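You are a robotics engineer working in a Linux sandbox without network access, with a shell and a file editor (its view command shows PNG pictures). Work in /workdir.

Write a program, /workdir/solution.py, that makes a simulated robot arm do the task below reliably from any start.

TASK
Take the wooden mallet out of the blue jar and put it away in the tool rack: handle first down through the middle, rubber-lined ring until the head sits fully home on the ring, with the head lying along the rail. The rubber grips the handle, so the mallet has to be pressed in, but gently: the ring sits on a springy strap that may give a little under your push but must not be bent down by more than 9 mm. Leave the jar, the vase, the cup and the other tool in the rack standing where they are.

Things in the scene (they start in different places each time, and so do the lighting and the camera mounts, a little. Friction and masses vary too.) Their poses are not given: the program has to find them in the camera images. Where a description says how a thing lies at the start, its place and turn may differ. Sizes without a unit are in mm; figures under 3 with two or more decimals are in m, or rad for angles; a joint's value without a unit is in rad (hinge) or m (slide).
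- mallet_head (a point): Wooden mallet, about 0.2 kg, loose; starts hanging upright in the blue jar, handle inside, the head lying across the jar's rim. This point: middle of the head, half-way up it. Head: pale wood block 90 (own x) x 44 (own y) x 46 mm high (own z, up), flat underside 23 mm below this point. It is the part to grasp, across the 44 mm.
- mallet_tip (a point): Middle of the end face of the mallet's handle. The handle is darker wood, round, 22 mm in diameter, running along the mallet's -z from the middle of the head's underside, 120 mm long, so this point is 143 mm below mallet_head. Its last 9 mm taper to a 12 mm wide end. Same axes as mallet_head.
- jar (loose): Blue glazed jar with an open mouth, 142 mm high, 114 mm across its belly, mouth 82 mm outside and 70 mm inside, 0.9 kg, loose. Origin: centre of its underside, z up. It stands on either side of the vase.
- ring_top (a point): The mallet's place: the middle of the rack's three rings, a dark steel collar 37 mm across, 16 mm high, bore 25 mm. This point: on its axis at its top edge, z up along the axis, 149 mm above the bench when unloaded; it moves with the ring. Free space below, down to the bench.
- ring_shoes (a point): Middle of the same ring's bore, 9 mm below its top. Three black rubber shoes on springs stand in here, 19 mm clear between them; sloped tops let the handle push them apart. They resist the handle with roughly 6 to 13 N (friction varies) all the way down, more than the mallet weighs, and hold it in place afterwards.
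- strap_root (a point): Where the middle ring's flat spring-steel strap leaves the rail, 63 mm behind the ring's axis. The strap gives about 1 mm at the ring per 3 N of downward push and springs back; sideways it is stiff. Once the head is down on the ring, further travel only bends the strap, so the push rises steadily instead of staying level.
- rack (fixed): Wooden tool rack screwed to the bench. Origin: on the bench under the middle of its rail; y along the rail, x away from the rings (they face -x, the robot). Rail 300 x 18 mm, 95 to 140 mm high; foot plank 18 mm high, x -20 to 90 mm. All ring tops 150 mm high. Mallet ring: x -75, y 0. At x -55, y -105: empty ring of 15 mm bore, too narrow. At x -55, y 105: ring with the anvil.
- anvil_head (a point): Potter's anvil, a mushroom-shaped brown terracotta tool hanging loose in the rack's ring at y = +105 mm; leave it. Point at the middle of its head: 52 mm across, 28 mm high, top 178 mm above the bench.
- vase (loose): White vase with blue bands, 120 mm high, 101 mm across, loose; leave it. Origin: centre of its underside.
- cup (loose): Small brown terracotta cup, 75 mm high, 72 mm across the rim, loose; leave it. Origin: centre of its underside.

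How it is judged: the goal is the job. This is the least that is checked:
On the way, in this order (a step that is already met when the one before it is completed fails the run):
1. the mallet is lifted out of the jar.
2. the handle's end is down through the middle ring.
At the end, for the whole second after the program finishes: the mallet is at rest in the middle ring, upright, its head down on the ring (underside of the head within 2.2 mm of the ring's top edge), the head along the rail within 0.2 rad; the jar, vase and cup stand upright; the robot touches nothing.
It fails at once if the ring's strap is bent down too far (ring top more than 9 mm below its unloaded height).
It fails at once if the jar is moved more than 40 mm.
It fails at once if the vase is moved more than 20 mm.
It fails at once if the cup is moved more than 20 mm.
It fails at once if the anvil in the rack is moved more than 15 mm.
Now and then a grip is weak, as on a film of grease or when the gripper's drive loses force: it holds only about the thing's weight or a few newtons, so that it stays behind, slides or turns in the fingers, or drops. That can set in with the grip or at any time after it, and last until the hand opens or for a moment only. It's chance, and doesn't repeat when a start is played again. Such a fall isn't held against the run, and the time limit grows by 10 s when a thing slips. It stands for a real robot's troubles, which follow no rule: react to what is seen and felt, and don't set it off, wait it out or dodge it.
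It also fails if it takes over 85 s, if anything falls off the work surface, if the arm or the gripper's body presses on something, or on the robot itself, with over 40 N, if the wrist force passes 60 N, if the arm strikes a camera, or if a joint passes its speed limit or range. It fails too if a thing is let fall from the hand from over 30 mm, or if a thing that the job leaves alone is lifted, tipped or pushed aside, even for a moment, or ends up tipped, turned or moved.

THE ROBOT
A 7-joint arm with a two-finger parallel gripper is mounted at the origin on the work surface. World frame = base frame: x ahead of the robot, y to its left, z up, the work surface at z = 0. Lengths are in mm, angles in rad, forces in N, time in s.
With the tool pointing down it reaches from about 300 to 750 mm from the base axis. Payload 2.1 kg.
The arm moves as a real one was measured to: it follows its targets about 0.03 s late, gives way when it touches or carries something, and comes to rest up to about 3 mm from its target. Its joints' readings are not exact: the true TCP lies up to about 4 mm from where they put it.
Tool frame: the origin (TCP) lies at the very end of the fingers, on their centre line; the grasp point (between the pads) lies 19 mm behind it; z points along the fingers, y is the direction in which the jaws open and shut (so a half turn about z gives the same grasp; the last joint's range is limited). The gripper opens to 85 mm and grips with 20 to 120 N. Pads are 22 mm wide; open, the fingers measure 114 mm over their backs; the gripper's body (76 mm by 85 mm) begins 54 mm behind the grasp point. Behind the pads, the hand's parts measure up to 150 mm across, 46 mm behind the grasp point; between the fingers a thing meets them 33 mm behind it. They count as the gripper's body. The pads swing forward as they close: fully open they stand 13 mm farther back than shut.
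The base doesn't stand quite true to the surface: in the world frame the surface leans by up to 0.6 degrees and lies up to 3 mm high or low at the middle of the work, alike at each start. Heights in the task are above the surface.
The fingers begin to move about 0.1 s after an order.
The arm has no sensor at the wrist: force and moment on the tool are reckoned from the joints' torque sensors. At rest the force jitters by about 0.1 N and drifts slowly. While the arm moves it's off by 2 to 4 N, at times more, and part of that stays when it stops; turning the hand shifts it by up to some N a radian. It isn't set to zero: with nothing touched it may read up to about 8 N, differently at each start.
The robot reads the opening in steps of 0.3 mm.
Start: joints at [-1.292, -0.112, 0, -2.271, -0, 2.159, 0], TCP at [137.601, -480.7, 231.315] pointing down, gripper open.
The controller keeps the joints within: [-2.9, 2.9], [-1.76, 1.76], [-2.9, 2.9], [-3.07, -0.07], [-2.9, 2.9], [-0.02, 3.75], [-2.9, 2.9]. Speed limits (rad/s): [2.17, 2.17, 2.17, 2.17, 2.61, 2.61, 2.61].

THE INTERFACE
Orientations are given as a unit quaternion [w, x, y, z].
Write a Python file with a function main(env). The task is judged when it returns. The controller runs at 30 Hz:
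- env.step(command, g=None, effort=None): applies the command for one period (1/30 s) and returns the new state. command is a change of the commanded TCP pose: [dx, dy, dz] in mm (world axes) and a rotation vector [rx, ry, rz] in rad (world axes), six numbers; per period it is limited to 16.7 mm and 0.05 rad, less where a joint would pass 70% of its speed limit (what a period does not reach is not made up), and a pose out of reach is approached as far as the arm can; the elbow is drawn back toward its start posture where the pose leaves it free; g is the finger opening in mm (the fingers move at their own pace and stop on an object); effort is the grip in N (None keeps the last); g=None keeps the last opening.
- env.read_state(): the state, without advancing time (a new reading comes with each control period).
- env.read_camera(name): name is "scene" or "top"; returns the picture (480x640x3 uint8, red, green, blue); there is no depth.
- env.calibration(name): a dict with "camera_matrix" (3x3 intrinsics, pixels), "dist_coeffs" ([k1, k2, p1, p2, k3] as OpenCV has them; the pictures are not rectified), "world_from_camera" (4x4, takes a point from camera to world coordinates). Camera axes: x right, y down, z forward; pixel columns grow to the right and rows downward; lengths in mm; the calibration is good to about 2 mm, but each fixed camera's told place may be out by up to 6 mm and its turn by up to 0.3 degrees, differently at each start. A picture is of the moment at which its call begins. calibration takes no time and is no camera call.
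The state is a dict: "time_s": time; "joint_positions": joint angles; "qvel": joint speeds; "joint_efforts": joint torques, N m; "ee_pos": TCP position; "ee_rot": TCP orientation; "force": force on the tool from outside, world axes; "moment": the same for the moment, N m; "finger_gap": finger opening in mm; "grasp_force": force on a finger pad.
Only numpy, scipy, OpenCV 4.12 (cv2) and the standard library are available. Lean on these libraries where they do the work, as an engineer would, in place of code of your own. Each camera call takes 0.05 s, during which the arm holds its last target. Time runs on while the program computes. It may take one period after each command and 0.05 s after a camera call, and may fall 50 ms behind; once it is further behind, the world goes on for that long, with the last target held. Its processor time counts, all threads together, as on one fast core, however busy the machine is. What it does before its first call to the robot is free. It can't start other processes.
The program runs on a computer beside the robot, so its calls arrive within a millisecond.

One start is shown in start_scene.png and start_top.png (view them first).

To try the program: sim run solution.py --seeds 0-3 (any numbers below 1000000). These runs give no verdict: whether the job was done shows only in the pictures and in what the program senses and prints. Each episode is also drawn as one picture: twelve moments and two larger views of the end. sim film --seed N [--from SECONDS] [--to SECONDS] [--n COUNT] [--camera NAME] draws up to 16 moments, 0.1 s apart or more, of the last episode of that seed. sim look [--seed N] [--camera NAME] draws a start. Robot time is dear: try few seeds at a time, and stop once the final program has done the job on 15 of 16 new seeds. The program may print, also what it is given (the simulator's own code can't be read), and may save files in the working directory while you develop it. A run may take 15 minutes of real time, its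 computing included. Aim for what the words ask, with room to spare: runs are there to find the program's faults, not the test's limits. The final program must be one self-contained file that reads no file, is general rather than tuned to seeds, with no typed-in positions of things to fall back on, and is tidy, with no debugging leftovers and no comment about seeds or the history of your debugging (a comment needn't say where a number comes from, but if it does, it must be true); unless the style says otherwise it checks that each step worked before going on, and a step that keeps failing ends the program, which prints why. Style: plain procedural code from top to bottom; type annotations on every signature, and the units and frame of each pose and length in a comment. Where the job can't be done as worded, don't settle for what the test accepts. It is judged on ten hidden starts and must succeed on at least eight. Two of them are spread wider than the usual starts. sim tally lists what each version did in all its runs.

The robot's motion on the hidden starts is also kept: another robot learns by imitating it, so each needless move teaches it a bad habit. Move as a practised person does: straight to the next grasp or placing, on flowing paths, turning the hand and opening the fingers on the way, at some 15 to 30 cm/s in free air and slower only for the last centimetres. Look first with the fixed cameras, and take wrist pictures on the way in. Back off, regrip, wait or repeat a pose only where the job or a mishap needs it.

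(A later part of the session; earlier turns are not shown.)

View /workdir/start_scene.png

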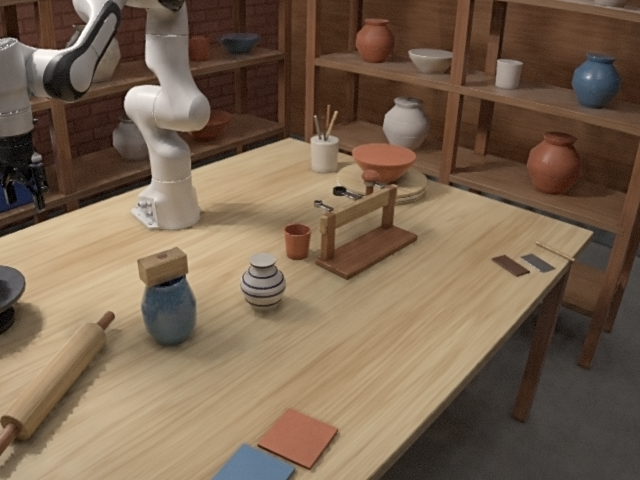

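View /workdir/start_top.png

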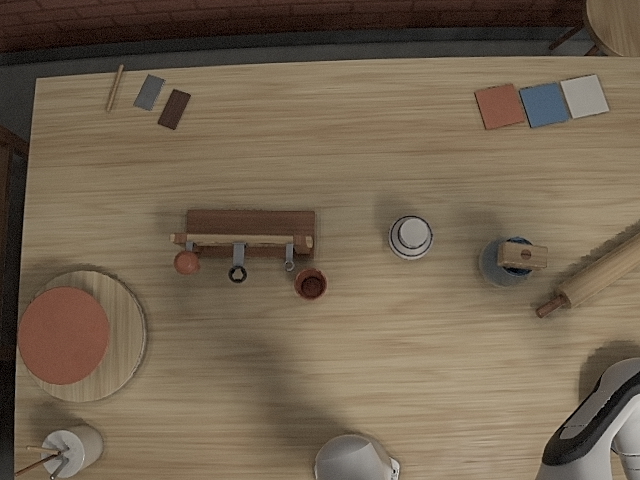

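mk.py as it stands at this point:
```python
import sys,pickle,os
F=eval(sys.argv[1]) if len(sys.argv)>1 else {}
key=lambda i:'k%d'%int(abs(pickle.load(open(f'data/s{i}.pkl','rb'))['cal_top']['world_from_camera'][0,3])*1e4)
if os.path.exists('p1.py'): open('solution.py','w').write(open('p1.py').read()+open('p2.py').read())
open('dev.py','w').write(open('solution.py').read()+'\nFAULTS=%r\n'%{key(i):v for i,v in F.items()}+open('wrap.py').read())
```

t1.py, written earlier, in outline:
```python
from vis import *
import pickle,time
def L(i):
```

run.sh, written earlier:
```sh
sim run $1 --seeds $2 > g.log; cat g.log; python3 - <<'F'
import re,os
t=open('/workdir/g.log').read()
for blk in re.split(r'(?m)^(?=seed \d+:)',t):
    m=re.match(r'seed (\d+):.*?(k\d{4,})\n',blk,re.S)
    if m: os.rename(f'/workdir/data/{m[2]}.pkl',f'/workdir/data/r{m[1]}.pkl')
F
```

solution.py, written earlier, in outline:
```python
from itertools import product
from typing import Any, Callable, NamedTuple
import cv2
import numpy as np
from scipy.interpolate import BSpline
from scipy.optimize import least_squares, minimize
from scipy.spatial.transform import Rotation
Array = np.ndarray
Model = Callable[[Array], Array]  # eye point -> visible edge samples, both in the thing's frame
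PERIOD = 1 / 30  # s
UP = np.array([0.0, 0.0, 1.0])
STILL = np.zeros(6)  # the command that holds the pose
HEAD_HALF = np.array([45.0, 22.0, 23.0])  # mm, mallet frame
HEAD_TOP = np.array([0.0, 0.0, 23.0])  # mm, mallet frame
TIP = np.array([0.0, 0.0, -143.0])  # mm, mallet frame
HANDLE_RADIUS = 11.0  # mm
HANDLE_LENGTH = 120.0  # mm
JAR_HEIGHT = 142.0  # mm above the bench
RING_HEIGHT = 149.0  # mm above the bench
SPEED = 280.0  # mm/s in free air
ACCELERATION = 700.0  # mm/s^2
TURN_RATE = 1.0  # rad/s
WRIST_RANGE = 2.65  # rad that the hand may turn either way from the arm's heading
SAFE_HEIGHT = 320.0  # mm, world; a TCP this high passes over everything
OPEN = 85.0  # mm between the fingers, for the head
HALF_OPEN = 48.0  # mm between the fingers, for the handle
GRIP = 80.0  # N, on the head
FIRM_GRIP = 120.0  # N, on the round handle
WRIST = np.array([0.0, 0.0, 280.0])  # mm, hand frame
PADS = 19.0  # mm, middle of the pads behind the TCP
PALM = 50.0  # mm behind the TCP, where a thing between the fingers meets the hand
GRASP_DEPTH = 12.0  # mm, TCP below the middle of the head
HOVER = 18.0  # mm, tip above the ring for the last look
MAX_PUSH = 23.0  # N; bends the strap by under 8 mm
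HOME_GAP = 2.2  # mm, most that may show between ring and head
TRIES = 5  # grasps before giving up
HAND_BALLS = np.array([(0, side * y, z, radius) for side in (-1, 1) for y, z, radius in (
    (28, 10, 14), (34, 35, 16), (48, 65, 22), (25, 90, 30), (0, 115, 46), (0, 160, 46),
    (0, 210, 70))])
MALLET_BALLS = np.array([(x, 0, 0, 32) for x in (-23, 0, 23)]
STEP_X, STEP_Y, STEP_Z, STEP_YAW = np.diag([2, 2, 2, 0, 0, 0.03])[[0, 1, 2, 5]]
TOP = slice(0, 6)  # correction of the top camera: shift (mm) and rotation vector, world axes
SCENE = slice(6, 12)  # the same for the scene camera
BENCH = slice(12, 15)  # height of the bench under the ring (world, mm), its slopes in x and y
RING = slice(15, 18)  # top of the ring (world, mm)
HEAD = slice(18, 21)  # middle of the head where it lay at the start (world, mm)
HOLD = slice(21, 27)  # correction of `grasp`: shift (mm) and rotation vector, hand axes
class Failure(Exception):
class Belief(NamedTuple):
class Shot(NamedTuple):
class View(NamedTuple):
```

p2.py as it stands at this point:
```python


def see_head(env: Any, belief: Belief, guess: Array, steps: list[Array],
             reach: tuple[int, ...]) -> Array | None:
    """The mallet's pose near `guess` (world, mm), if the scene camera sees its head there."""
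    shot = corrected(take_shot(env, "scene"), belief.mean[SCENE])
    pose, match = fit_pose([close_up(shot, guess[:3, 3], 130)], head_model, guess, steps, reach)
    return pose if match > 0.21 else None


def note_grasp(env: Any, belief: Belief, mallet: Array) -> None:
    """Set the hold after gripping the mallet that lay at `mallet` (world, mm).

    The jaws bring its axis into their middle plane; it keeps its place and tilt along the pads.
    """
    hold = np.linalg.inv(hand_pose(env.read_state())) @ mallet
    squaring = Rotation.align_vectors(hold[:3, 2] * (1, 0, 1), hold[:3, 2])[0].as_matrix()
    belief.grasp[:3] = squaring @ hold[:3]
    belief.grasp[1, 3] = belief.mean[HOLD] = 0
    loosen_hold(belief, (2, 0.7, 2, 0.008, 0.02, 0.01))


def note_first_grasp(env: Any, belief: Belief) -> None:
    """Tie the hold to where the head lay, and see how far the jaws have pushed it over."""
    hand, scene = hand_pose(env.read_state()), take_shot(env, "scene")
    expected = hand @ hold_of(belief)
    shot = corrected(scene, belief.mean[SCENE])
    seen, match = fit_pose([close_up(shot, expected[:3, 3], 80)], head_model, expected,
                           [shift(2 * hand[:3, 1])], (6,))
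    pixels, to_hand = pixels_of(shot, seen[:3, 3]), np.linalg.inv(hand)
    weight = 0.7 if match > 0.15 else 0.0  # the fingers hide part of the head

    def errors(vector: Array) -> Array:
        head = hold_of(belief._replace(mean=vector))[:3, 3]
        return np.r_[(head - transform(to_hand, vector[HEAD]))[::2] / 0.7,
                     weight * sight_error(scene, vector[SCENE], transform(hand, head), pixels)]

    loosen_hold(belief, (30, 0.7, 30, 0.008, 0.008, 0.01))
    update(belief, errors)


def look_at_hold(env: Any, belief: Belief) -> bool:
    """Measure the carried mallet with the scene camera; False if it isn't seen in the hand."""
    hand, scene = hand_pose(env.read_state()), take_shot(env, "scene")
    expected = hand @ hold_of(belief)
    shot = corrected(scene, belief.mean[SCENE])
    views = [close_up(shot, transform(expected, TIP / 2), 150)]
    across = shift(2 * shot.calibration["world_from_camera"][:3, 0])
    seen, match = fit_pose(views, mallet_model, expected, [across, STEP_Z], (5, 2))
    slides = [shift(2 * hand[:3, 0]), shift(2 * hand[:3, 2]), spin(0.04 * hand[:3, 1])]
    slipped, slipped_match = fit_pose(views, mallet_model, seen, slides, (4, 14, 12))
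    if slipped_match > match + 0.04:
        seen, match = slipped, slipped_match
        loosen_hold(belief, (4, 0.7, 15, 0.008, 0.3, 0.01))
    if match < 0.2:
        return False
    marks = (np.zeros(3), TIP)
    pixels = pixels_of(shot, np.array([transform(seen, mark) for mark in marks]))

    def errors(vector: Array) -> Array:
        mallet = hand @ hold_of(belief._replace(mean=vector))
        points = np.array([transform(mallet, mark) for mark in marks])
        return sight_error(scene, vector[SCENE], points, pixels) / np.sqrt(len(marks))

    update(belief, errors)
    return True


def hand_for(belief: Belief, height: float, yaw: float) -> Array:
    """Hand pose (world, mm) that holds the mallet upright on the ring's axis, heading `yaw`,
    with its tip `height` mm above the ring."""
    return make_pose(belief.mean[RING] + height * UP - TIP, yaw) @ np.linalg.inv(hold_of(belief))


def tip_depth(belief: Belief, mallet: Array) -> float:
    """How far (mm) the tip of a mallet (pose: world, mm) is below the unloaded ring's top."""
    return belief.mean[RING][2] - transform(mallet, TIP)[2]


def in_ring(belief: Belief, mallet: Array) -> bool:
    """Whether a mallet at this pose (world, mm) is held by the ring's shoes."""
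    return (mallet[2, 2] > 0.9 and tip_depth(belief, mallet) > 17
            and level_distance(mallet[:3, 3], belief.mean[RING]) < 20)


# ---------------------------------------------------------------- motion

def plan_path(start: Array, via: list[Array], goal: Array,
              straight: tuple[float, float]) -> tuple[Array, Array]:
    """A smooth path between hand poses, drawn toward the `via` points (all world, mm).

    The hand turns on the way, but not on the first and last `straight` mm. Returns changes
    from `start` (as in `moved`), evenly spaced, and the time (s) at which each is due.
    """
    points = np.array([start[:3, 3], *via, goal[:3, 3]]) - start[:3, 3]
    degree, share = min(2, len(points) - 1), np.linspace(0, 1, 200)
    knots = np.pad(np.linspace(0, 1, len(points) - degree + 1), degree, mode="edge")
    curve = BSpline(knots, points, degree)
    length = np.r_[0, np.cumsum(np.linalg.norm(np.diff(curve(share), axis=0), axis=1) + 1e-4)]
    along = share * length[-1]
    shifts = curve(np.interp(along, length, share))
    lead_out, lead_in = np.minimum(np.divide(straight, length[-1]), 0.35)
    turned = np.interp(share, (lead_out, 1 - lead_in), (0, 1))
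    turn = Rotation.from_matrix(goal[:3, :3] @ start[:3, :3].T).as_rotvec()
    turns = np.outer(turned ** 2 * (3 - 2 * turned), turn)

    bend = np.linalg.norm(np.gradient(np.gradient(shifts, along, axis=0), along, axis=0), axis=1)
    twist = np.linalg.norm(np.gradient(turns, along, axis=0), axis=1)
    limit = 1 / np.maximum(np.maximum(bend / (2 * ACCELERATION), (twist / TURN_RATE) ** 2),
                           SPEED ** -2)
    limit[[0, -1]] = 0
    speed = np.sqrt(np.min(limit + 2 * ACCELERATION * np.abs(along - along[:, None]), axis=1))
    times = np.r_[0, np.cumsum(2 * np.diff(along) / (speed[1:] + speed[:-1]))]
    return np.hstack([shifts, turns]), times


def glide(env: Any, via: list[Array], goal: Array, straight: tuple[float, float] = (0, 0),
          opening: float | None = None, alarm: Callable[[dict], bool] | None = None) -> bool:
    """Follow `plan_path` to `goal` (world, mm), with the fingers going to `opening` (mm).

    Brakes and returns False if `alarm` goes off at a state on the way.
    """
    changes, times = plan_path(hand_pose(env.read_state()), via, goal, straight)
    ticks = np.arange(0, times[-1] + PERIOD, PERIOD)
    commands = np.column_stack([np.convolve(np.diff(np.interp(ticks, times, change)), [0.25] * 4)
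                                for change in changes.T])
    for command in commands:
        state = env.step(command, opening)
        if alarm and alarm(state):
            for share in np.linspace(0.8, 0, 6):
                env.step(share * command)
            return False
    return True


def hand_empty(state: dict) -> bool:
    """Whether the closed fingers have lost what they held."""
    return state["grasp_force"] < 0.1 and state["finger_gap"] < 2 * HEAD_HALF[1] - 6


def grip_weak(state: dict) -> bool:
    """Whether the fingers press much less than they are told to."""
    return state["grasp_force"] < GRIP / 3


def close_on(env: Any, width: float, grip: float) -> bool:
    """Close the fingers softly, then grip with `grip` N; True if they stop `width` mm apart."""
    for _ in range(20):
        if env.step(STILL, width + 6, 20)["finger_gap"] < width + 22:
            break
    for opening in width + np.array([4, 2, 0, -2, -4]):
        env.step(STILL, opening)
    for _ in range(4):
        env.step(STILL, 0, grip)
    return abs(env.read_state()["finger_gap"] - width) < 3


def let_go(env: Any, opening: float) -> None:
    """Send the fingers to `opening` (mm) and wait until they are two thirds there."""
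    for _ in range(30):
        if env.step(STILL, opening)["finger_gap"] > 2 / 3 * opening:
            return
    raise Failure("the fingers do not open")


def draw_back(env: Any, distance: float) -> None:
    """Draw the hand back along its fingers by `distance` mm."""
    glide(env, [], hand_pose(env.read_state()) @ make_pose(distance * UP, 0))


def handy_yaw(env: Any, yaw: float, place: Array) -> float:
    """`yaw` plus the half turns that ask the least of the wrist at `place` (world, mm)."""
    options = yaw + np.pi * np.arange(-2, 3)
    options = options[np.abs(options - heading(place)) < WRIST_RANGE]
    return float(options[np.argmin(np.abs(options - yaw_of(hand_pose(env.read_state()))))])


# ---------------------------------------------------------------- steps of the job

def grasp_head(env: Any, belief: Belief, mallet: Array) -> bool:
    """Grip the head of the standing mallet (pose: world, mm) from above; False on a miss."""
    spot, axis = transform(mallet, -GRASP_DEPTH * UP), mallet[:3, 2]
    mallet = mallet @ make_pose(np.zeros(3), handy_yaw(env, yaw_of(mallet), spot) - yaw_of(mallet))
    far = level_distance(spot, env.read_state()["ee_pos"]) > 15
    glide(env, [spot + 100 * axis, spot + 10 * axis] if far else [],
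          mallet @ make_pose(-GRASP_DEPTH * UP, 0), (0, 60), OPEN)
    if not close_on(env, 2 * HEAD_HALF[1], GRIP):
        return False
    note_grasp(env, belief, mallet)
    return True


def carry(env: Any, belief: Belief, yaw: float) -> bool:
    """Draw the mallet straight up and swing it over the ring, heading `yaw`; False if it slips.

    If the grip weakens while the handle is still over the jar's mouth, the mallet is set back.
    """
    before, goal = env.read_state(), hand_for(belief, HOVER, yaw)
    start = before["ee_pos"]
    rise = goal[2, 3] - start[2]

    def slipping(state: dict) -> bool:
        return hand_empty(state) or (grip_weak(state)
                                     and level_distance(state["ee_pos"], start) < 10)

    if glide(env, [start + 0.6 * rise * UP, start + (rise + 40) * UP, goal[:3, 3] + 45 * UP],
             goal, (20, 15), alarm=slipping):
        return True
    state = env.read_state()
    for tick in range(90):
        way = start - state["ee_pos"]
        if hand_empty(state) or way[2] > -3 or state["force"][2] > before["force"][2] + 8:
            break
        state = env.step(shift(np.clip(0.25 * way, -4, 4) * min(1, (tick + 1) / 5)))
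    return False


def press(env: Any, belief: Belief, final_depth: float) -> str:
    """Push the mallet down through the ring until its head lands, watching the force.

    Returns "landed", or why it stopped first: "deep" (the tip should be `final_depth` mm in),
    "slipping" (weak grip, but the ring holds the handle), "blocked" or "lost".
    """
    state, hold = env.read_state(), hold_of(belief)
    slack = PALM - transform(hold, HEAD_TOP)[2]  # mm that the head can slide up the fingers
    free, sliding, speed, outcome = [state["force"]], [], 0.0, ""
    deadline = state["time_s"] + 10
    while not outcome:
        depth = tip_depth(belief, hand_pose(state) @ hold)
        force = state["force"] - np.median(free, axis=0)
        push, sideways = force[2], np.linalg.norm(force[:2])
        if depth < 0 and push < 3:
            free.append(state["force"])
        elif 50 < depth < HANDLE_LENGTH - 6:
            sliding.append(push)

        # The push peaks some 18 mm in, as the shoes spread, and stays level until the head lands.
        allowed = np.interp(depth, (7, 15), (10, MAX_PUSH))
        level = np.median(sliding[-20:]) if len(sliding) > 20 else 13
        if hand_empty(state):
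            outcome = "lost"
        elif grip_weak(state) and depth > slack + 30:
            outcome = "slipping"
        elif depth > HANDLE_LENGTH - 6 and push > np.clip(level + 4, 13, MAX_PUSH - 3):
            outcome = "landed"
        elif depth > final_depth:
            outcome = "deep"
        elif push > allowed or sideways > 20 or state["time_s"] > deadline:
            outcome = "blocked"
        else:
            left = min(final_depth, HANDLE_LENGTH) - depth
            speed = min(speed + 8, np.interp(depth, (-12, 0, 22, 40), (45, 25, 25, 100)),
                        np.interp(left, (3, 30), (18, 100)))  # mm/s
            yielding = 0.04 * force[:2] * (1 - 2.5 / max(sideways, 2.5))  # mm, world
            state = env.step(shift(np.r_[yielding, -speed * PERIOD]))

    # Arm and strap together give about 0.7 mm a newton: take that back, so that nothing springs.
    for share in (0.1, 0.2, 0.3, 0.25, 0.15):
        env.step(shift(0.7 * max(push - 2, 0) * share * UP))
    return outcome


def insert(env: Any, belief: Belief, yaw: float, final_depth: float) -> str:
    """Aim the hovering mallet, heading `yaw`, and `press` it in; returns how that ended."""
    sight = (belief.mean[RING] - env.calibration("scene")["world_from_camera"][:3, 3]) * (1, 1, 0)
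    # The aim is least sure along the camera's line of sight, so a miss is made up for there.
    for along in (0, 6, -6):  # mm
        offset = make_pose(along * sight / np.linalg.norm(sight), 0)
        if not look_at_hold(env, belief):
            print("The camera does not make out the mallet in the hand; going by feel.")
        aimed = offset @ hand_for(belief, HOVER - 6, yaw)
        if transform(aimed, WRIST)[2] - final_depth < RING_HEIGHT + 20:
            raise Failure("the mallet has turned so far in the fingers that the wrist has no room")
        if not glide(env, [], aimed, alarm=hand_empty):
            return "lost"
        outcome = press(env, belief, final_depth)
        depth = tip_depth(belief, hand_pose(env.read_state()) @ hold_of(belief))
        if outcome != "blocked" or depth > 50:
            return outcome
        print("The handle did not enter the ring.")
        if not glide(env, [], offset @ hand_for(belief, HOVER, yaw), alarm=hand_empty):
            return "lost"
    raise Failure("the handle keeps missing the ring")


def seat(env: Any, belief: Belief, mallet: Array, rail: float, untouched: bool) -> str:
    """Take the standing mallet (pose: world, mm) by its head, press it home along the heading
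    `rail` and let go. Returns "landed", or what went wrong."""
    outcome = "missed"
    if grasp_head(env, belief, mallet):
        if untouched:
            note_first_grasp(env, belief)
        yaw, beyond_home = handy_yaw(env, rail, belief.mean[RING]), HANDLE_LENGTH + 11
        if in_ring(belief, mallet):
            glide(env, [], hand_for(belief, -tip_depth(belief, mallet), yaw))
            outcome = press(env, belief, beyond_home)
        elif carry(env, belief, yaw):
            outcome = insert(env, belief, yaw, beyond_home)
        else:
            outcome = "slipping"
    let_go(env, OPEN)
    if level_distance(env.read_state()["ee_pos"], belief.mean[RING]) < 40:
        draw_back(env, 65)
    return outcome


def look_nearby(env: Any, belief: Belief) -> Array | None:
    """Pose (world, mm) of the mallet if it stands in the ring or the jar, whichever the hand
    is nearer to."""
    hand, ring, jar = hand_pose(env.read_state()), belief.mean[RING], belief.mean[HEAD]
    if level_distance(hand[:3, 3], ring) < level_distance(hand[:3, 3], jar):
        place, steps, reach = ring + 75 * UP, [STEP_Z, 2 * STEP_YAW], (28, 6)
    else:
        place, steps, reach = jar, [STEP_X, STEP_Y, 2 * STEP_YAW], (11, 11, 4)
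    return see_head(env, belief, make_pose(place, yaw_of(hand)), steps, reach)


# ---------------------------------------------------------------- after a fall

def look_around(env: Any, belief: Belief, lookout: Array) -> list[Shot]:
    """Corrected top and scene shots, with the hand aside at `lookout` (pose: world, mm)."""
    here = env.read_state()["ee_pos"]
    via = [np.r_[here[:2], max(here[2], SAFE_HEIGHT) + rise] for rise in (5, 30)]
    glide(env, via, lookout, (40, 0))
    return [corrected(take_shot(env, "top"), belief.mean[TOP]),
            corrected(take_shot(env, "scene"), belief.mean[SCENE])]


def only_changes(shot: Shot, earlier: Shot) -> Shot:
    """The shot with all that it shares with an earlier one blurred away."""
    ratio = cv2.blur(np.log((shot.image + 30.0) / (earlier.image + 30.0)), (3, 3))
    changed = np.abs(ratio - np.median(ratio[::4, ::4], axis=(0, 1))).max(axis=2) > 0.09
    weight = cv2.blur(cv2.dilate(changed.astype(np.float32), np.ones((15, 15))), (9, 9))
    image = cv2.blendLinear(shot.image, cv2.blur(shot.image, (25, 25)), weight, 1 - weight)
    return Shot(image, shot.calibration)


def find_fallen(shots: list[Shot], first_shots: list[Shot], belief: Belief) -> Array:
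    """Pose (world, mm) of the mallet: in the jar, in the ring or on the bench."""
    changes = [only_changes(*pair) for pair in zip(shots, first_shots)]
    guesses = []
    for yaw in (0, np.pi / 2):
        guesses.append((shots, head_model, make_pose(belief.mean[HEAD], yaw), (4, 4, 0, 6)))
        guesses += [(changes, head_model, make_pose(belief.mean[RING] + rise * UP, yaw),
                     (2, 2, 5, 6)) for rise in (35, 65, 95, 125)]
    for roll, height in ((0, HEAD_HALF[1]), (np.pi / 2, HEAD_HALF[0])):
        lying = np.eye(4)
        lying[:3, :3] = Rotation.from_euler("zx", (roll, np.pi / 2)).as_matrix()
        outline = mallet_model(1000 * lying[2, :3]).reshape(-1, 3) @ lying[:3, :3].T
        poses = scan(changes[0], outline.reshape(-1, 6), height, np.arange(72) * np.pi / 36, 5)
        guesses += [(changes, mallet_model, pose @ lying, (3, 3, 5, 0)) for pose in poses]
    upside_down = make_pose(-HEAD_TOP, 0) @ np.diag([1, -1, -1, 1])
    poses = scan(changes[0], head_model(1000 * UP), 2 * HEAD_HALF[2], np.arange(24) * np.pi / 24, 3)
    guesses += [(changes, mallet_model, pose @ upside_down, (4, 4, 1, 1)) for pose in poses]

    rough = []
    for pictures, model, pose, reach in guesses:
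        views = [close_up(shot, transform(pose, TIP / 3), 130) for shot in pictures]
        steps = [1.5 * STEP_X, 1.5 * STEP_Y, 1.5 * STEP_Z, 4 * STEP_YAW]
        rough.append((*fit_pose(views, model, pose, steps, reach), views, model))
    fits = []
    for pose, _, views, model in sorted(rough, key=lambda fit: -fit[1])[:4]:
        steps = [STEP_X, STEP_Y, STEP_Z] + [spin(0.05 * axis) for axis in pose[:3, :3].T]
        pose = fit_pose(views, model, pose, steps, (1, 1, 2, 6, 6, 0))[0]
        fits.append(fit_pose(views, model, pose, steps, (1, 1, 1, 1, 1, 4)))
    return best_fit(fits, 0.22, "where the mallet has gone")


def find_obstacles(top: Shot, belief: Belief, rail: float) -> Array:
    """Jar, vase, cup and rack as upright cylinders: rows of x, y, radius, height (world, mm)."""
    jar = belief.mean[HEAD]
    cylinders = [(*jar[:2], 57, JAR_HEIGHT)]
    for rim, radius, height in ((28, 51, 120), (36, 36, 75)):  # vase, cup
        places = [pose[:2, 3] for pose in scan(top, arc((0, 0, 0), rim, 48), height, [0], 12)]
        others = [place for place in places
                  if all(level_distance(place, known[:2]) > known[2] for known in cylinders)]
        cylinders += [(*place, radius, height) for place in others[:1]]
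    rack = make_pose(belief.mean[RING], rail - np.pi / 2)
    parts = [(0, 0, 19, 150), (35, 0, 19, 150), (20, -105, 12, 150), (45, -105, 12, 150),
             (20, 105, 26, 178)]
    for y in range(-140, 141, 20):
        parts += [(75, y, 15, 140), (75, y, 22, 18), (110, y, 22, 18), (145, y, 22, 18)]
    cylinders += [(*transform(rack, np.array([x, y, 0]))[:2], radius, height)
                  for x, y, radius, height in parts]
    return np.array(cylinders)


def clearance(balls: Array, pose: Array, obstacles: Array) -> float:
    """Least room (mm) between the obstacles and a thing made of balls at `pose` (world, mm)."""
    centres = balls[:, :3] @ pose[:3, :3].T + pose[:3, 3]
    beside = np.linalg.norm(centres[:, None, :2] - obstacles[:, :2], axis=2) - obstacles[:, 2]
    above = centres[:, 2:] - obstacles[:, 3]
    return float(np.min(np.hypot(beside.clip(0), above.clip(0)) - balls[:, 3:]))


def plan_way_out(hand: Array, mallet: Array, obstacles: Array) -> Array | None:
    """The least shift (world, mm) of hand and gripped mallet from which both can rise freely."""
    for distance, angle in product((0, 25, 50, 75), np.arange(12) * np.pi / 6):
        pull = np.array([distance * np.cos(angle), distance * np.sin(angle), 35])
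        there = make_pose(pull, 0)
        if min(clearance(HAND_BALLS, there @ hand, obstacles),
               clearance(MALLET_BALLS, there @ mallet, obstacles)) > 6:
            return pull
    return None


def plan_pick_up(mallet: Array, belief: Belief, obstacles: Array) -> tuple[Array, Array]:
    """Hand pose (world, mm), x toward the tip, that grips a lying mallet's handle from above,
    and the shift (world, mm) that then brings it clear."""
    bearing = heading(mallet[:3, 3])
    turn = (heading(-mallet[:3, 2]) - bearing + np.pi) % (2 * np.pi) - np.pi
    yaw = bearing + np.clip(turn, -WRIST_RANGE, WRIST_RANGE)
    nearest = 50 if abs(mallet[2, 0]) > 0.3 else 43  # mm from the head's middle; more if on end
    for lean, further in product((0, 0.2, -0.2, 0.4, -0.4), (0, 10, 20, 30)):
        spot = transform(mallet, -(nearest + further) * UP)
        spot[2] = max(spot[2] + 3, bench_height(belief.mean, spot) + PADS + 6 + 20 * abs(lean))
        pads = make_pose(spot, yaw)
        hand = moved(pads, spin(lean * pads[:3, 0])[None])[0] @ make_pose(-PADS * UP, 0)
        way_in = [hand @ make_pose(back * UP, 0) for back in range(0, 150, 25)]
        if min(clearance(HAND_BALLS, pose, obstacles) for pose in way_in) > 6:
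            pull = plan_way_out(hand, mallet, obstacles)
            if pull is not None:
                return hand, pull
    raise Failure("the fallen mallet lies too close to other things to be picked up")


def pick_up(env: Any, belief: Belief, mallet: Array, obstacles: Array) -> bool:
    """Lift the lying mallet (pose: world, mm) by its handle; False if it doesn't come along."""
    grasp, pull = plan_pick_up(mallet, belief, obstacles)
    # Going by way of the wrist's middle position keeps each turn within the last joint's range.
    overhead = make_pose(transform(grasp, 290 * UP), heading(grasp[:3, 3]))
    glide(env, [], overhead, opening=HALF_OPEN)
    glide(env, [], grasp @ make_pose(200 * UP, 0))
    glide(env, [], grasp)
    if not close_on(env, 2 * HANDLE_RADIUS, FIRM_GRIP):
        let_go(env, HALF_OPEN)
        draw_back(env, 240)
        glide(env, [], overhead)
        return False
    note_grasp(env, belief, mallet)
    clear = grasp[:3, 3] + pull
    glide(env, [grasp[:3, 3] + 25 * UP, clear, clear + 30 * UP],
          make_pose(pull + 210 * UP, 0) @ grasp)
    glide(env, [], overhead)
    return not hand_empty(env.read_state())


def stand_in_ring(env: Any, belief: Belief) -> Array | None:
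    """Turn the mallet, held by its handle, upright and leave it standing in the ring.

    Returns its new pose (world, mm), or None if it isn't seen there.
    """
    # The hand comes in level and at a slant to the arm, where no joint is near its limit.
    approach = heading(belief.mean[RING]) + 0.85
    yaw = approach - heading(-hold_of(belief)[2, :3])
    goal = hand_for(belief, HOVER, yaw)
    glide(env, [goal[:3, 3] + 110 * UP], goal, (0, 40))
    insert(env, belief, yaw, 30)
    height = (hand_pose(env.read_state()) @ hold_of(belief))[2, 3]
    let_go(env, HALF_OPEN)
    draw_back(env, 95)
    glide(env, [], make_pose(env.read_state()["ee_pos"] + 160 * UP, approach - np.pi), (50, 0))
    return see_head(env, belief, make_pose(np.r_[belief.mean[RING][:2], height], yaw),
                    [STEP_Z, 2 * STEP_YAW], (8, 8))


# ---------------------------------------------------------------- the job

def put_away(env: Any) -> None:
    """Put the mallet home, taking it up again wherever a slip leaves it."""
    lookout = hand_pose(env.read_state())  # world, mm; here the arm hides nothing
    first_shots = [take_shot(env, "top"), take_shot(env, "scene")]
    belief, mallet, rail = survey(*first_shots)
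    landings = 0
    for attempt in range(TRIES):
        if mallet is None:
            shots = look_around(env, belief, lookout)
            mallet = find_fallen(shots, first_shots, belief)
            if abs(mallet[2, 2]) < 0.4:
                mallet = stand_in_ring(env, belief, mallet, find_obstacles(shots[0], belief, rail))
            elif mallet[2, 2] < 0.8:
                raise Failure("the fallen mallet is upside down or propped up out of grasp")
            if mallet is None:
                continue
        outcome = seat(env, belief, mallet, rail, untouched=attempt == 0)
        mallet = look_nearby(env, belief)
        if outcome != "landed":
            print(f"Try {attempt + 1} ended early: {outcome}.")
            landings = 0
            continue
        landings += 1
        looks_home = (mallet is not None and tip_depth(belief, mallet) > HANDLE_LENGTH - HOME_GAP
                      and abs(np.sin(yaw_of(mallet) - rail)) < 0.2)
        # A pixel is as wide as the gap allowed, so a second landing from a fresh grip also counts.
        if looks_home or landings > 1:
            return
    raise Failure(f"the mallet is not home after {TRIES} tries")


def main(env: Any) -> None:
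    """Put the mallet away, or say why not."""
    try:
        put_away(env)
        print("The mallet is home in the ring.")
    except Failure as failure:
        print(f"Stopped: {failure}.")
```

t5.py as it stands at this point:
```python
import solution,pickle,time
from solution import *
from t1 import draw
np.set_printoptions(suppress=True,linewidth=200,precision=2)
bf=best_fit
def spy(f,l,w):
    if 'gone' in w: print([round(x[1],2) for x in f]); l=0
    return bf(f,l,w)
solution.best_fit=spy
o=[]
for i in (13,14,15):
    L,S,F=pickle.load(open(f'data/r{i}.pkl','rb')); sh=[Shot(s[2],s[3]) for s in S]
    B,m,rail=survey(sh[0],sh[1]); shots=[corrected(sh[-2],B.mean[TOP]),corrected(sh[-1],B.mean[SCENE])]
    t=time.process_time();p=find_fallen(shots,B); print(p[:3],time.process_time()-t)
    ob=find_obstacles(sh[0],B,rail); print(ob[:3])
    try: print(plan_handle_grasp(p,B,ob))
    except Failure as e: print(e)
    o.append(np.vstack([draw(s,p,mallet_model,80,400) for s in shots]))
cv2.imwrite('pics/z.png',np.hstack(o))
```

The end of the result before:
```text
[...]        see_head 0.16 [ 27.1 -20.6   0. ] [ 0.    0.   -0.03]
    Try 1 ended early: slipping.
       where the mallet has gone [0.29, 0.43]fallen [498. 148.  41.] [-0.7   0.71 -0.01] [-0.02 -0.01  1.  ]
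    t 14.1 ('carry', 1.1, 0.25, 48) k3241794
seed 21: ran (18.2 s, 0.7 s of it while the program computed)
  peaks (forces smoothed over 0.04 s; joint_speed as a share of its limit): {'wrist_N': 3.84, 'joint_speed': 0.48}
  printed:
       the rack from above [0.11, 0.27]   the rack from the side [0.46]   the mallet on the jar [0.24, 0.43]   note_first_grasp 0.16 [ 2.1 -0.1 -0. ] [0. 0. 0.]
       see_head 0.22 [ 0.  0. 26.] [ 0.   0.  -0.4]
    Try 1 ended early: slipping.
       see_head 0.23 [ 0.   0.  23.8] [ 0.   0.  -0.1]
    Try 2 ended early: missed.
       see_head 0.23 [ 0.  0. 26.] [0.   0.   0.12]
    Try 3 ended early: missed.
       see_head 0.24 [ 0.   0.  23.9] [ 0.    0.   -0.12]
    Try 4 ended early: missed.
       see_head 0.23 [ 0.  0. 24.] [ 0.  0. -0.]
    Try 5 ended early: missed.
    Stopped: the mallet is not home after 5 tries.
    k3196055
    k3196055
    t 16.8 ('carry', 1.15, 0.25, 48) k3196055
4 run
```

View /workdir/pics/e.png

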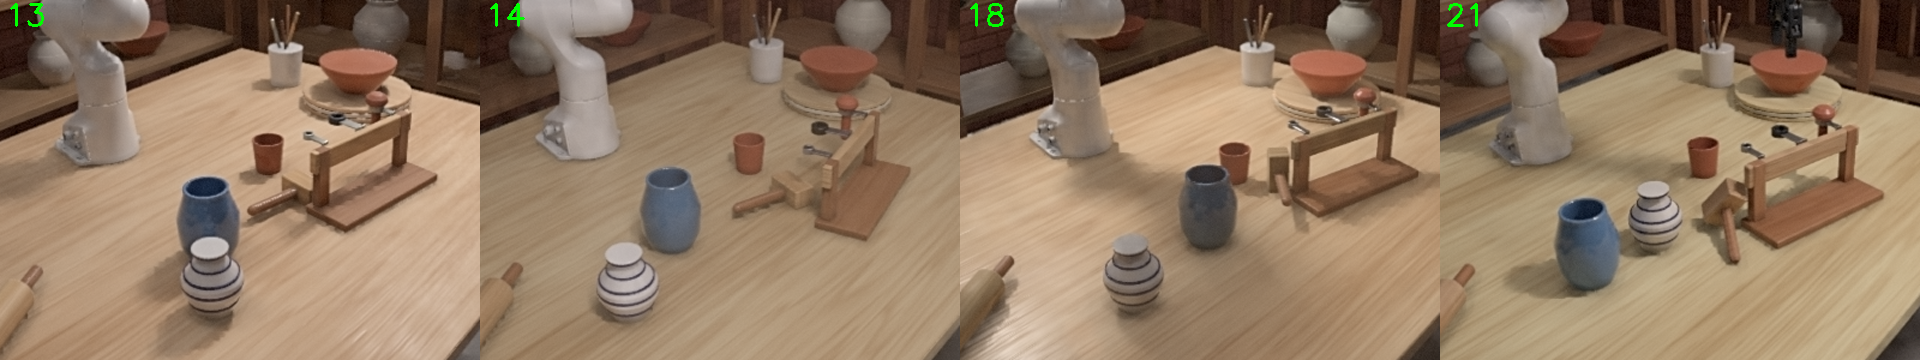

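```bash
cd /workdir; python3 - <<'E'
t=open('p2.py').read()
a=t.index("def seat("); b=t.index("# ---------------------------------------------------------------- after a fall")
t=t[:a]+'''def seat(env: Any, belief: Belief, mallet: Array, rail: float, untouched: bool) -> str:
    """Take the standing mallet (pose: world, mm) by its head and press it home along the
    heading `rail` (rad). Returns "landed", or what went wrong."""
    if not grasp_head(env, belief, mallet):
        return "missed"
    if untouched:
        note_first_grasp(env, belief)
    yaw, beyond_home = handy_yaw(env, rail, belief.mean[RING]), HANDLE_LENGTH + 11
    if in_ring(belief, mallet):
        glide(env, [], hand_for(belief, -tip_depth(belief, mallet), yaw))
        return press(env, belief, beyond_home)
    return insert(env, belief, yaw, beyond_home) if carry(env, belief, yaw) else "lost"


def release(env: Any, belief: Belief, outcome: str) -> Array | None:
    """Let go after `seat` has ended with `outcome`, and see where the mallet is.

    Returns its pose (world, mm) if it stands under the hand, in the ring or in the jar.
    """
    hand, ring, jar = hand_pose(env.read_state()), belief.mean[RING], belief.mean[HEAD]
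    let_go(env, OPEN)
    if outcome == "lost" and level_distance(hand[:3, 3], jar) < 80:
        return see_head(env, belief, make_pose(jar, yaw_of(hand)),
                        [STEP_X, STEP_Y, 2 * STEP_YAW], (11, 11, 5))
    draw_back(env, 65)
    if outcome in ("lost", "missed"):
        return None
    height = max((hand @ hold_of(belief))[2, 3], ring[2] + HEAD_HALF[2]) + 10
    return see_head(env, belief, make_pose(np.r_[ring[:2], height], yaw_of(hand)),
                    [STEP_Z, STEP_YAW], (8, 3))


'''+t[b:]
a=t.index("def put_away("); b=t.index("def main(")
t=t[:a]+'''def put_away(env: Any) -> None:
    """Put the mallet home, taking it up again wherever a slip leaves it."""
    lookout = hand_pose(env.read_state())  # world, mm; here the arm hides nothing
    first_shots = [take_shot(env, "top"), take_shot(env, "scene")]
    belief, mallet, rail = survey(*first_shots)
    landed_before = False
    for attempt in range(TRIES):
        if mallet is None:
            mallet = retrieve(env, belief, lookout, first_shots, rail)
        if mallet is None:
            continue
        outcome = seat(env, belief, mallet, rail, untouched=attempt == 0)
        mallet = release(env, belief, outcome)
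        looks_home = (mallet is not None and tip_depth(belief, mallet) > HANDLE_LENGTH - HOME_GAP
                      and abs(np.sin(yaw_of(mallet) - rail)) < 0.2)
        # A pixel is as wide as the gap allowed, so a second landing from a fresh grip also counts.
        if outcome == "landed" and (looks_home or landed_before):
            return
        landed_before = outcome == "landed"
        print(f"Try {attempt + 1} did not bring the mallet home ({outcome}).")
    raise Failure(f"the mallet is not home after {TRIES} tries")


'''+t[b:]
t=t.replace("# ---------------------------------------------------------------- the job",'''def retrieve(env: Any, belief: Belief, lookout: Array, first_shots: list[Shot],
             rail: float) -> Array | None:
    """Find the lost mallet and, if it is lying down, stand it in the ring.

    Returns the pose (world, mm) in which it then stands, or None if it was lost again.
    """
    shots = look_around(env, belief, lookout)
    mallet = find_fallen(shots, first_shots, belief)
    if mallet[2, 2] > 0.8:
        return mallet
    if abs(mallet[2, 2]) > 0.45:
        raise Failure("the fallen mallet stands on its head or is propped up; no grasp suits that")
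    if not pick_up(env, belief, mallet, find_obstacles(shots[0], belief, rail)):
        return None
    return stand_in_ring(env, belief)


# ---------------------------------------------------------------- the job''').replace("match > 0.21","match > 0.2")
open('p2.py','w').write(t)
E
python3 mk.py; cat > t5.py <<'E'
import solution,pickle,time,sys
from solution import *
from t1 import draw
np.set_printoptions(suppress=True,linewidth=200,precision=2)
bf=best_fit
def spy(f,l,w):
    if 'gone' in w: print([round(x[1],2) for x in f]); l=0
    return bf(f,l,w)
solution.best_fit=spy
o=[]
for i in sys.argv[1:]:
    L,S,F=pickle.load(open(f'data/r{i}.pkl','rb')); sh=[Shot(s[2],s[3]) for s in S]
    B,m,rail=survey(sh[0],sh[1]); shots=[corrected(sh[-2],B.mean[TOP]),corrected(sh[-1],B.mean[SCENE])]
    t=time.process_time();p=find_fallen(shots,sh[:2],B); print(i,p[:3,3],p[:3,2],time.process_time()-t)
    ob=find_obstacles(shots[0],B,rail); print(ob[:3,:2].ravel())
    try: g,pull=plan_pick_up(p,B,ob); print(g[:3,2:].T,pull,transform(np.linalg.inv(p),transform(g,19*UP)))
    except Failure as e: print(e)
    o.append(np.vstack([draw(s,p,mallet_model,70,380) for s in shots]))
cv2.imwrite('pics/z.png',np.hstack(o))
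E
OMP_NUM_THREADS=1 python3 t5.py 13 14 18 8 19
```

View /workdir/pics/z.png

```text
[0.41, 0.29, 0.26, 0.25]
13 [503.67 109.17  21.24] [ 0.18  0.98 -0.01] 7.04422853
[ 496.18 -159.66  608.   -270.    366.    164.  ]
[[  0.     0.     1.  ]
 [490.21  37.42   6.06]] [-25.  -43.3  35. ] [ -0.08   3.   -73.03]
[0.34, 0.31, 0.21, 0.21]
14 [525.08 118.62  20.68] [0.27 0.96 0.07] 7.712314091000001
[ 445.9  -153.12  534.   -340.    366.    162.  ]
[[  0.     0.     1.  ]
 [510.56  67.77   5.53]] [-21.65  12.5   35.  ] [ -0.43   7.38 -52.5 ]
[0.46, 0.32, 0.26, 0.26]
18 [497.59 144.67  42.93] [-0.72  0.7   0.01] 7.006678236999999
[ 519.63  -97.3   554.   -318.    400.    116.  ]
the fallen mallet lies too close to other things to be picked up
[0.25, 0.17, 0.18, 0.16]
8 [477.93 271.62  25.42] [-0.01  0.   -1.  ] 7.546281737000001
[ 590.91 -239.04  486.   -324.    418.     66.  ]
[[  0.     0.     1.  ]
 [478.53 271.45  72.42]] [-12.5   21.65  35.  ] [  0.02  -0.02 -66.  ]
[0.3, 0.23, 0.17, 0.18]
19 [411.34  81.68  22.49] [ 0.  0. -1.] 6.400511493000003
[ 504.5  -406.04  448.   -112.    328.     74.  ]
[[  0.     0.     1.  ]
 [411.32  81.65  49.49]] [ 0.  0. 35.] [  0.   0. -46.]
```

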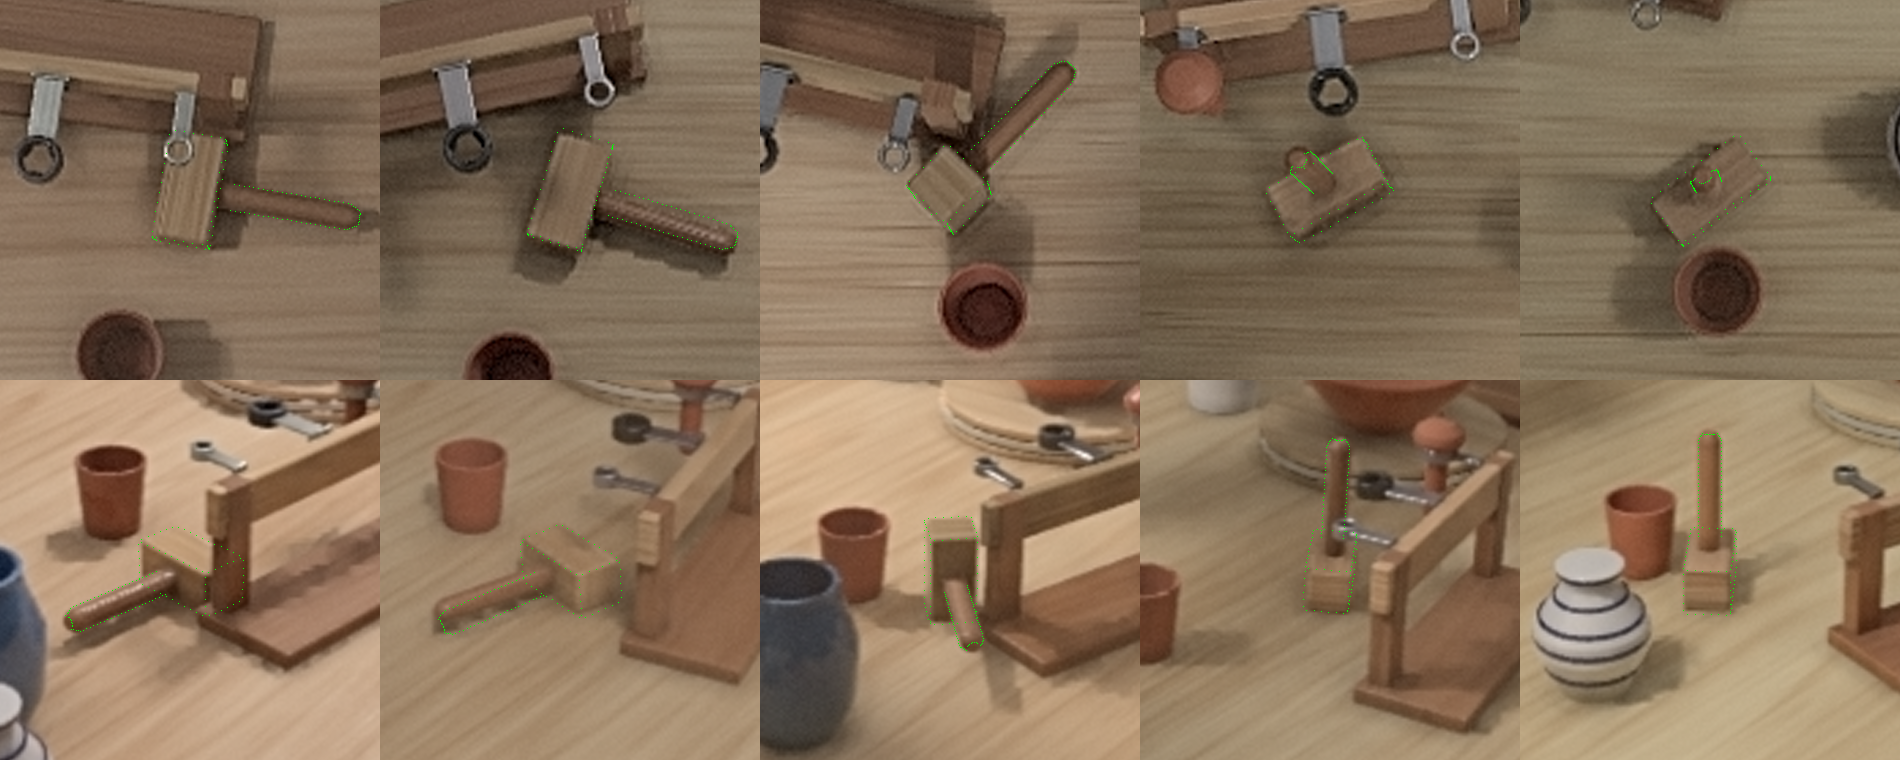

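```bash
cd /workdir; sed -i 's/for lean, further in product((0, 0.2, -0.2, 0.4, -0.4), (0, 10, 20, 30)):/for further, lean in product((0, 10, 20, 30), (0, 0.2, -0.2, 0.4, -0.4)):  # mm, rad/' p2.py; python3 mk.py "{13:('carry',1.0,.25,48),14:('carry',1.4,.25,48),21:('carry',1.15,.25,48)}"; sh run.sh dev.py 13,14,21 | grep -v '^    k' ; cp $(ls -t pics/film_*_14.png | head -1) pics/last.png
```

View /workdir/pics/last.png

```text
seed 13: ran (81.98 s, 19.29 s of it while the program computed)
  peaks (forces smoothed over 0.04 s; joint_speed as a share of its limit): {'wrist_N': 4.45, 'joint_speed': 0.78}
  printed:
       the rack from above [0.12, 0.34]   the rack from the side [0.43]   the mallet on the jar [0.3, 0.37]   note_first_grasp 0.22 [-0.2  2.9 -0. ] [0. 0. 0.]
    Try 1 did not bring the mallet home (lost).
       where the mallet has gone [0.28, 0.37]fallen [506. 106.   4.] [ 0.19  0.98 -0.03] [-0.98  0.19 -0.05]
       where the mallet has gone [0.32, 0.38]fallen [506. 106.   6.] [ 0.19  0.98 -0.  ] [-0.98  0.19 -0.1 ]
       where the mallet has gone [0.28, 0.37]fallen [507. 106.   6.] [0.19 0.98 0.  ] [-0.98  0.19 -0.1 ]
       where the mallet has gone [0.33, 0.36]fallen [506. 106.   6.] [ 0.19  0.98 -0.01] [-0.98  0.19 -0.09]
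    Stopped: the mallet is not home after 5 tries.
    t 80.4 ('carry', 1.0, 0.25, 48) k3173978
seed 14: ran (16.78 s, 5.47 s of it while the program computed)
  peaks (forces smoothed over 0.04 s; joint_speed as a share of its limit): {'wrist_N': 4.42, 'joint_speed': 0.37}
  printed:
       the rack from above [0.13, 0.32]   the rack from the side [0.37]   the mallet on the jar [0.24, 0.4]   note_first_grasp 0.19 [0.6 0.1 0. ] [0. 0. 0.]
    Try 1 did not bring the mallet home (lost).
       where the mallet has gone [0.31, 0.36]fallen [526. 149.  21.] [0.02 1.   0.03] [-0.99  0.02 -0.11]
    Stopped: the fallen mallet lies too close to other things to be picked up.
    t 15.4 ('carry', 1.4, 0.25, 48) k3225289
seed 21: ran (15.43 s, 4.95 s of it while the program computed)
  peaks (forces smoothed over 0.04 s; joint_speed as a share of its limit): {'wrist_N': 3.84, 'joint_speed': 0.34}
  printed:
       the rack from above [0.11, 0.27]   the rack from the side [0.46]   the mallet on the jar [0.24, 0.43]   note_first_grasp 0.16 [ 2.1 -0.1 -0. ] [0. 0. 0.]
    Try 1 did not bring the mallet home (lost).
       where the mallet has gone [0.24, 0.26]fallen [560.  19.  18.] [-0.7   0.72 -0.01] [-0.71 -0.69 -0.13]
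    Stopped: the fallen mallet lies too close to other things to be picked up.
    t 14.0 ('carry', 1.15, 0.25, 48) k3196055
seed 13 drawn, picture: /workdir/pics/film_77_13.png
seed 14 drawn, picture: /workdir/pics/film_77_14.png
seed 21 drawn, picture: /workdir/pics/film_77_21.png
3 run
```

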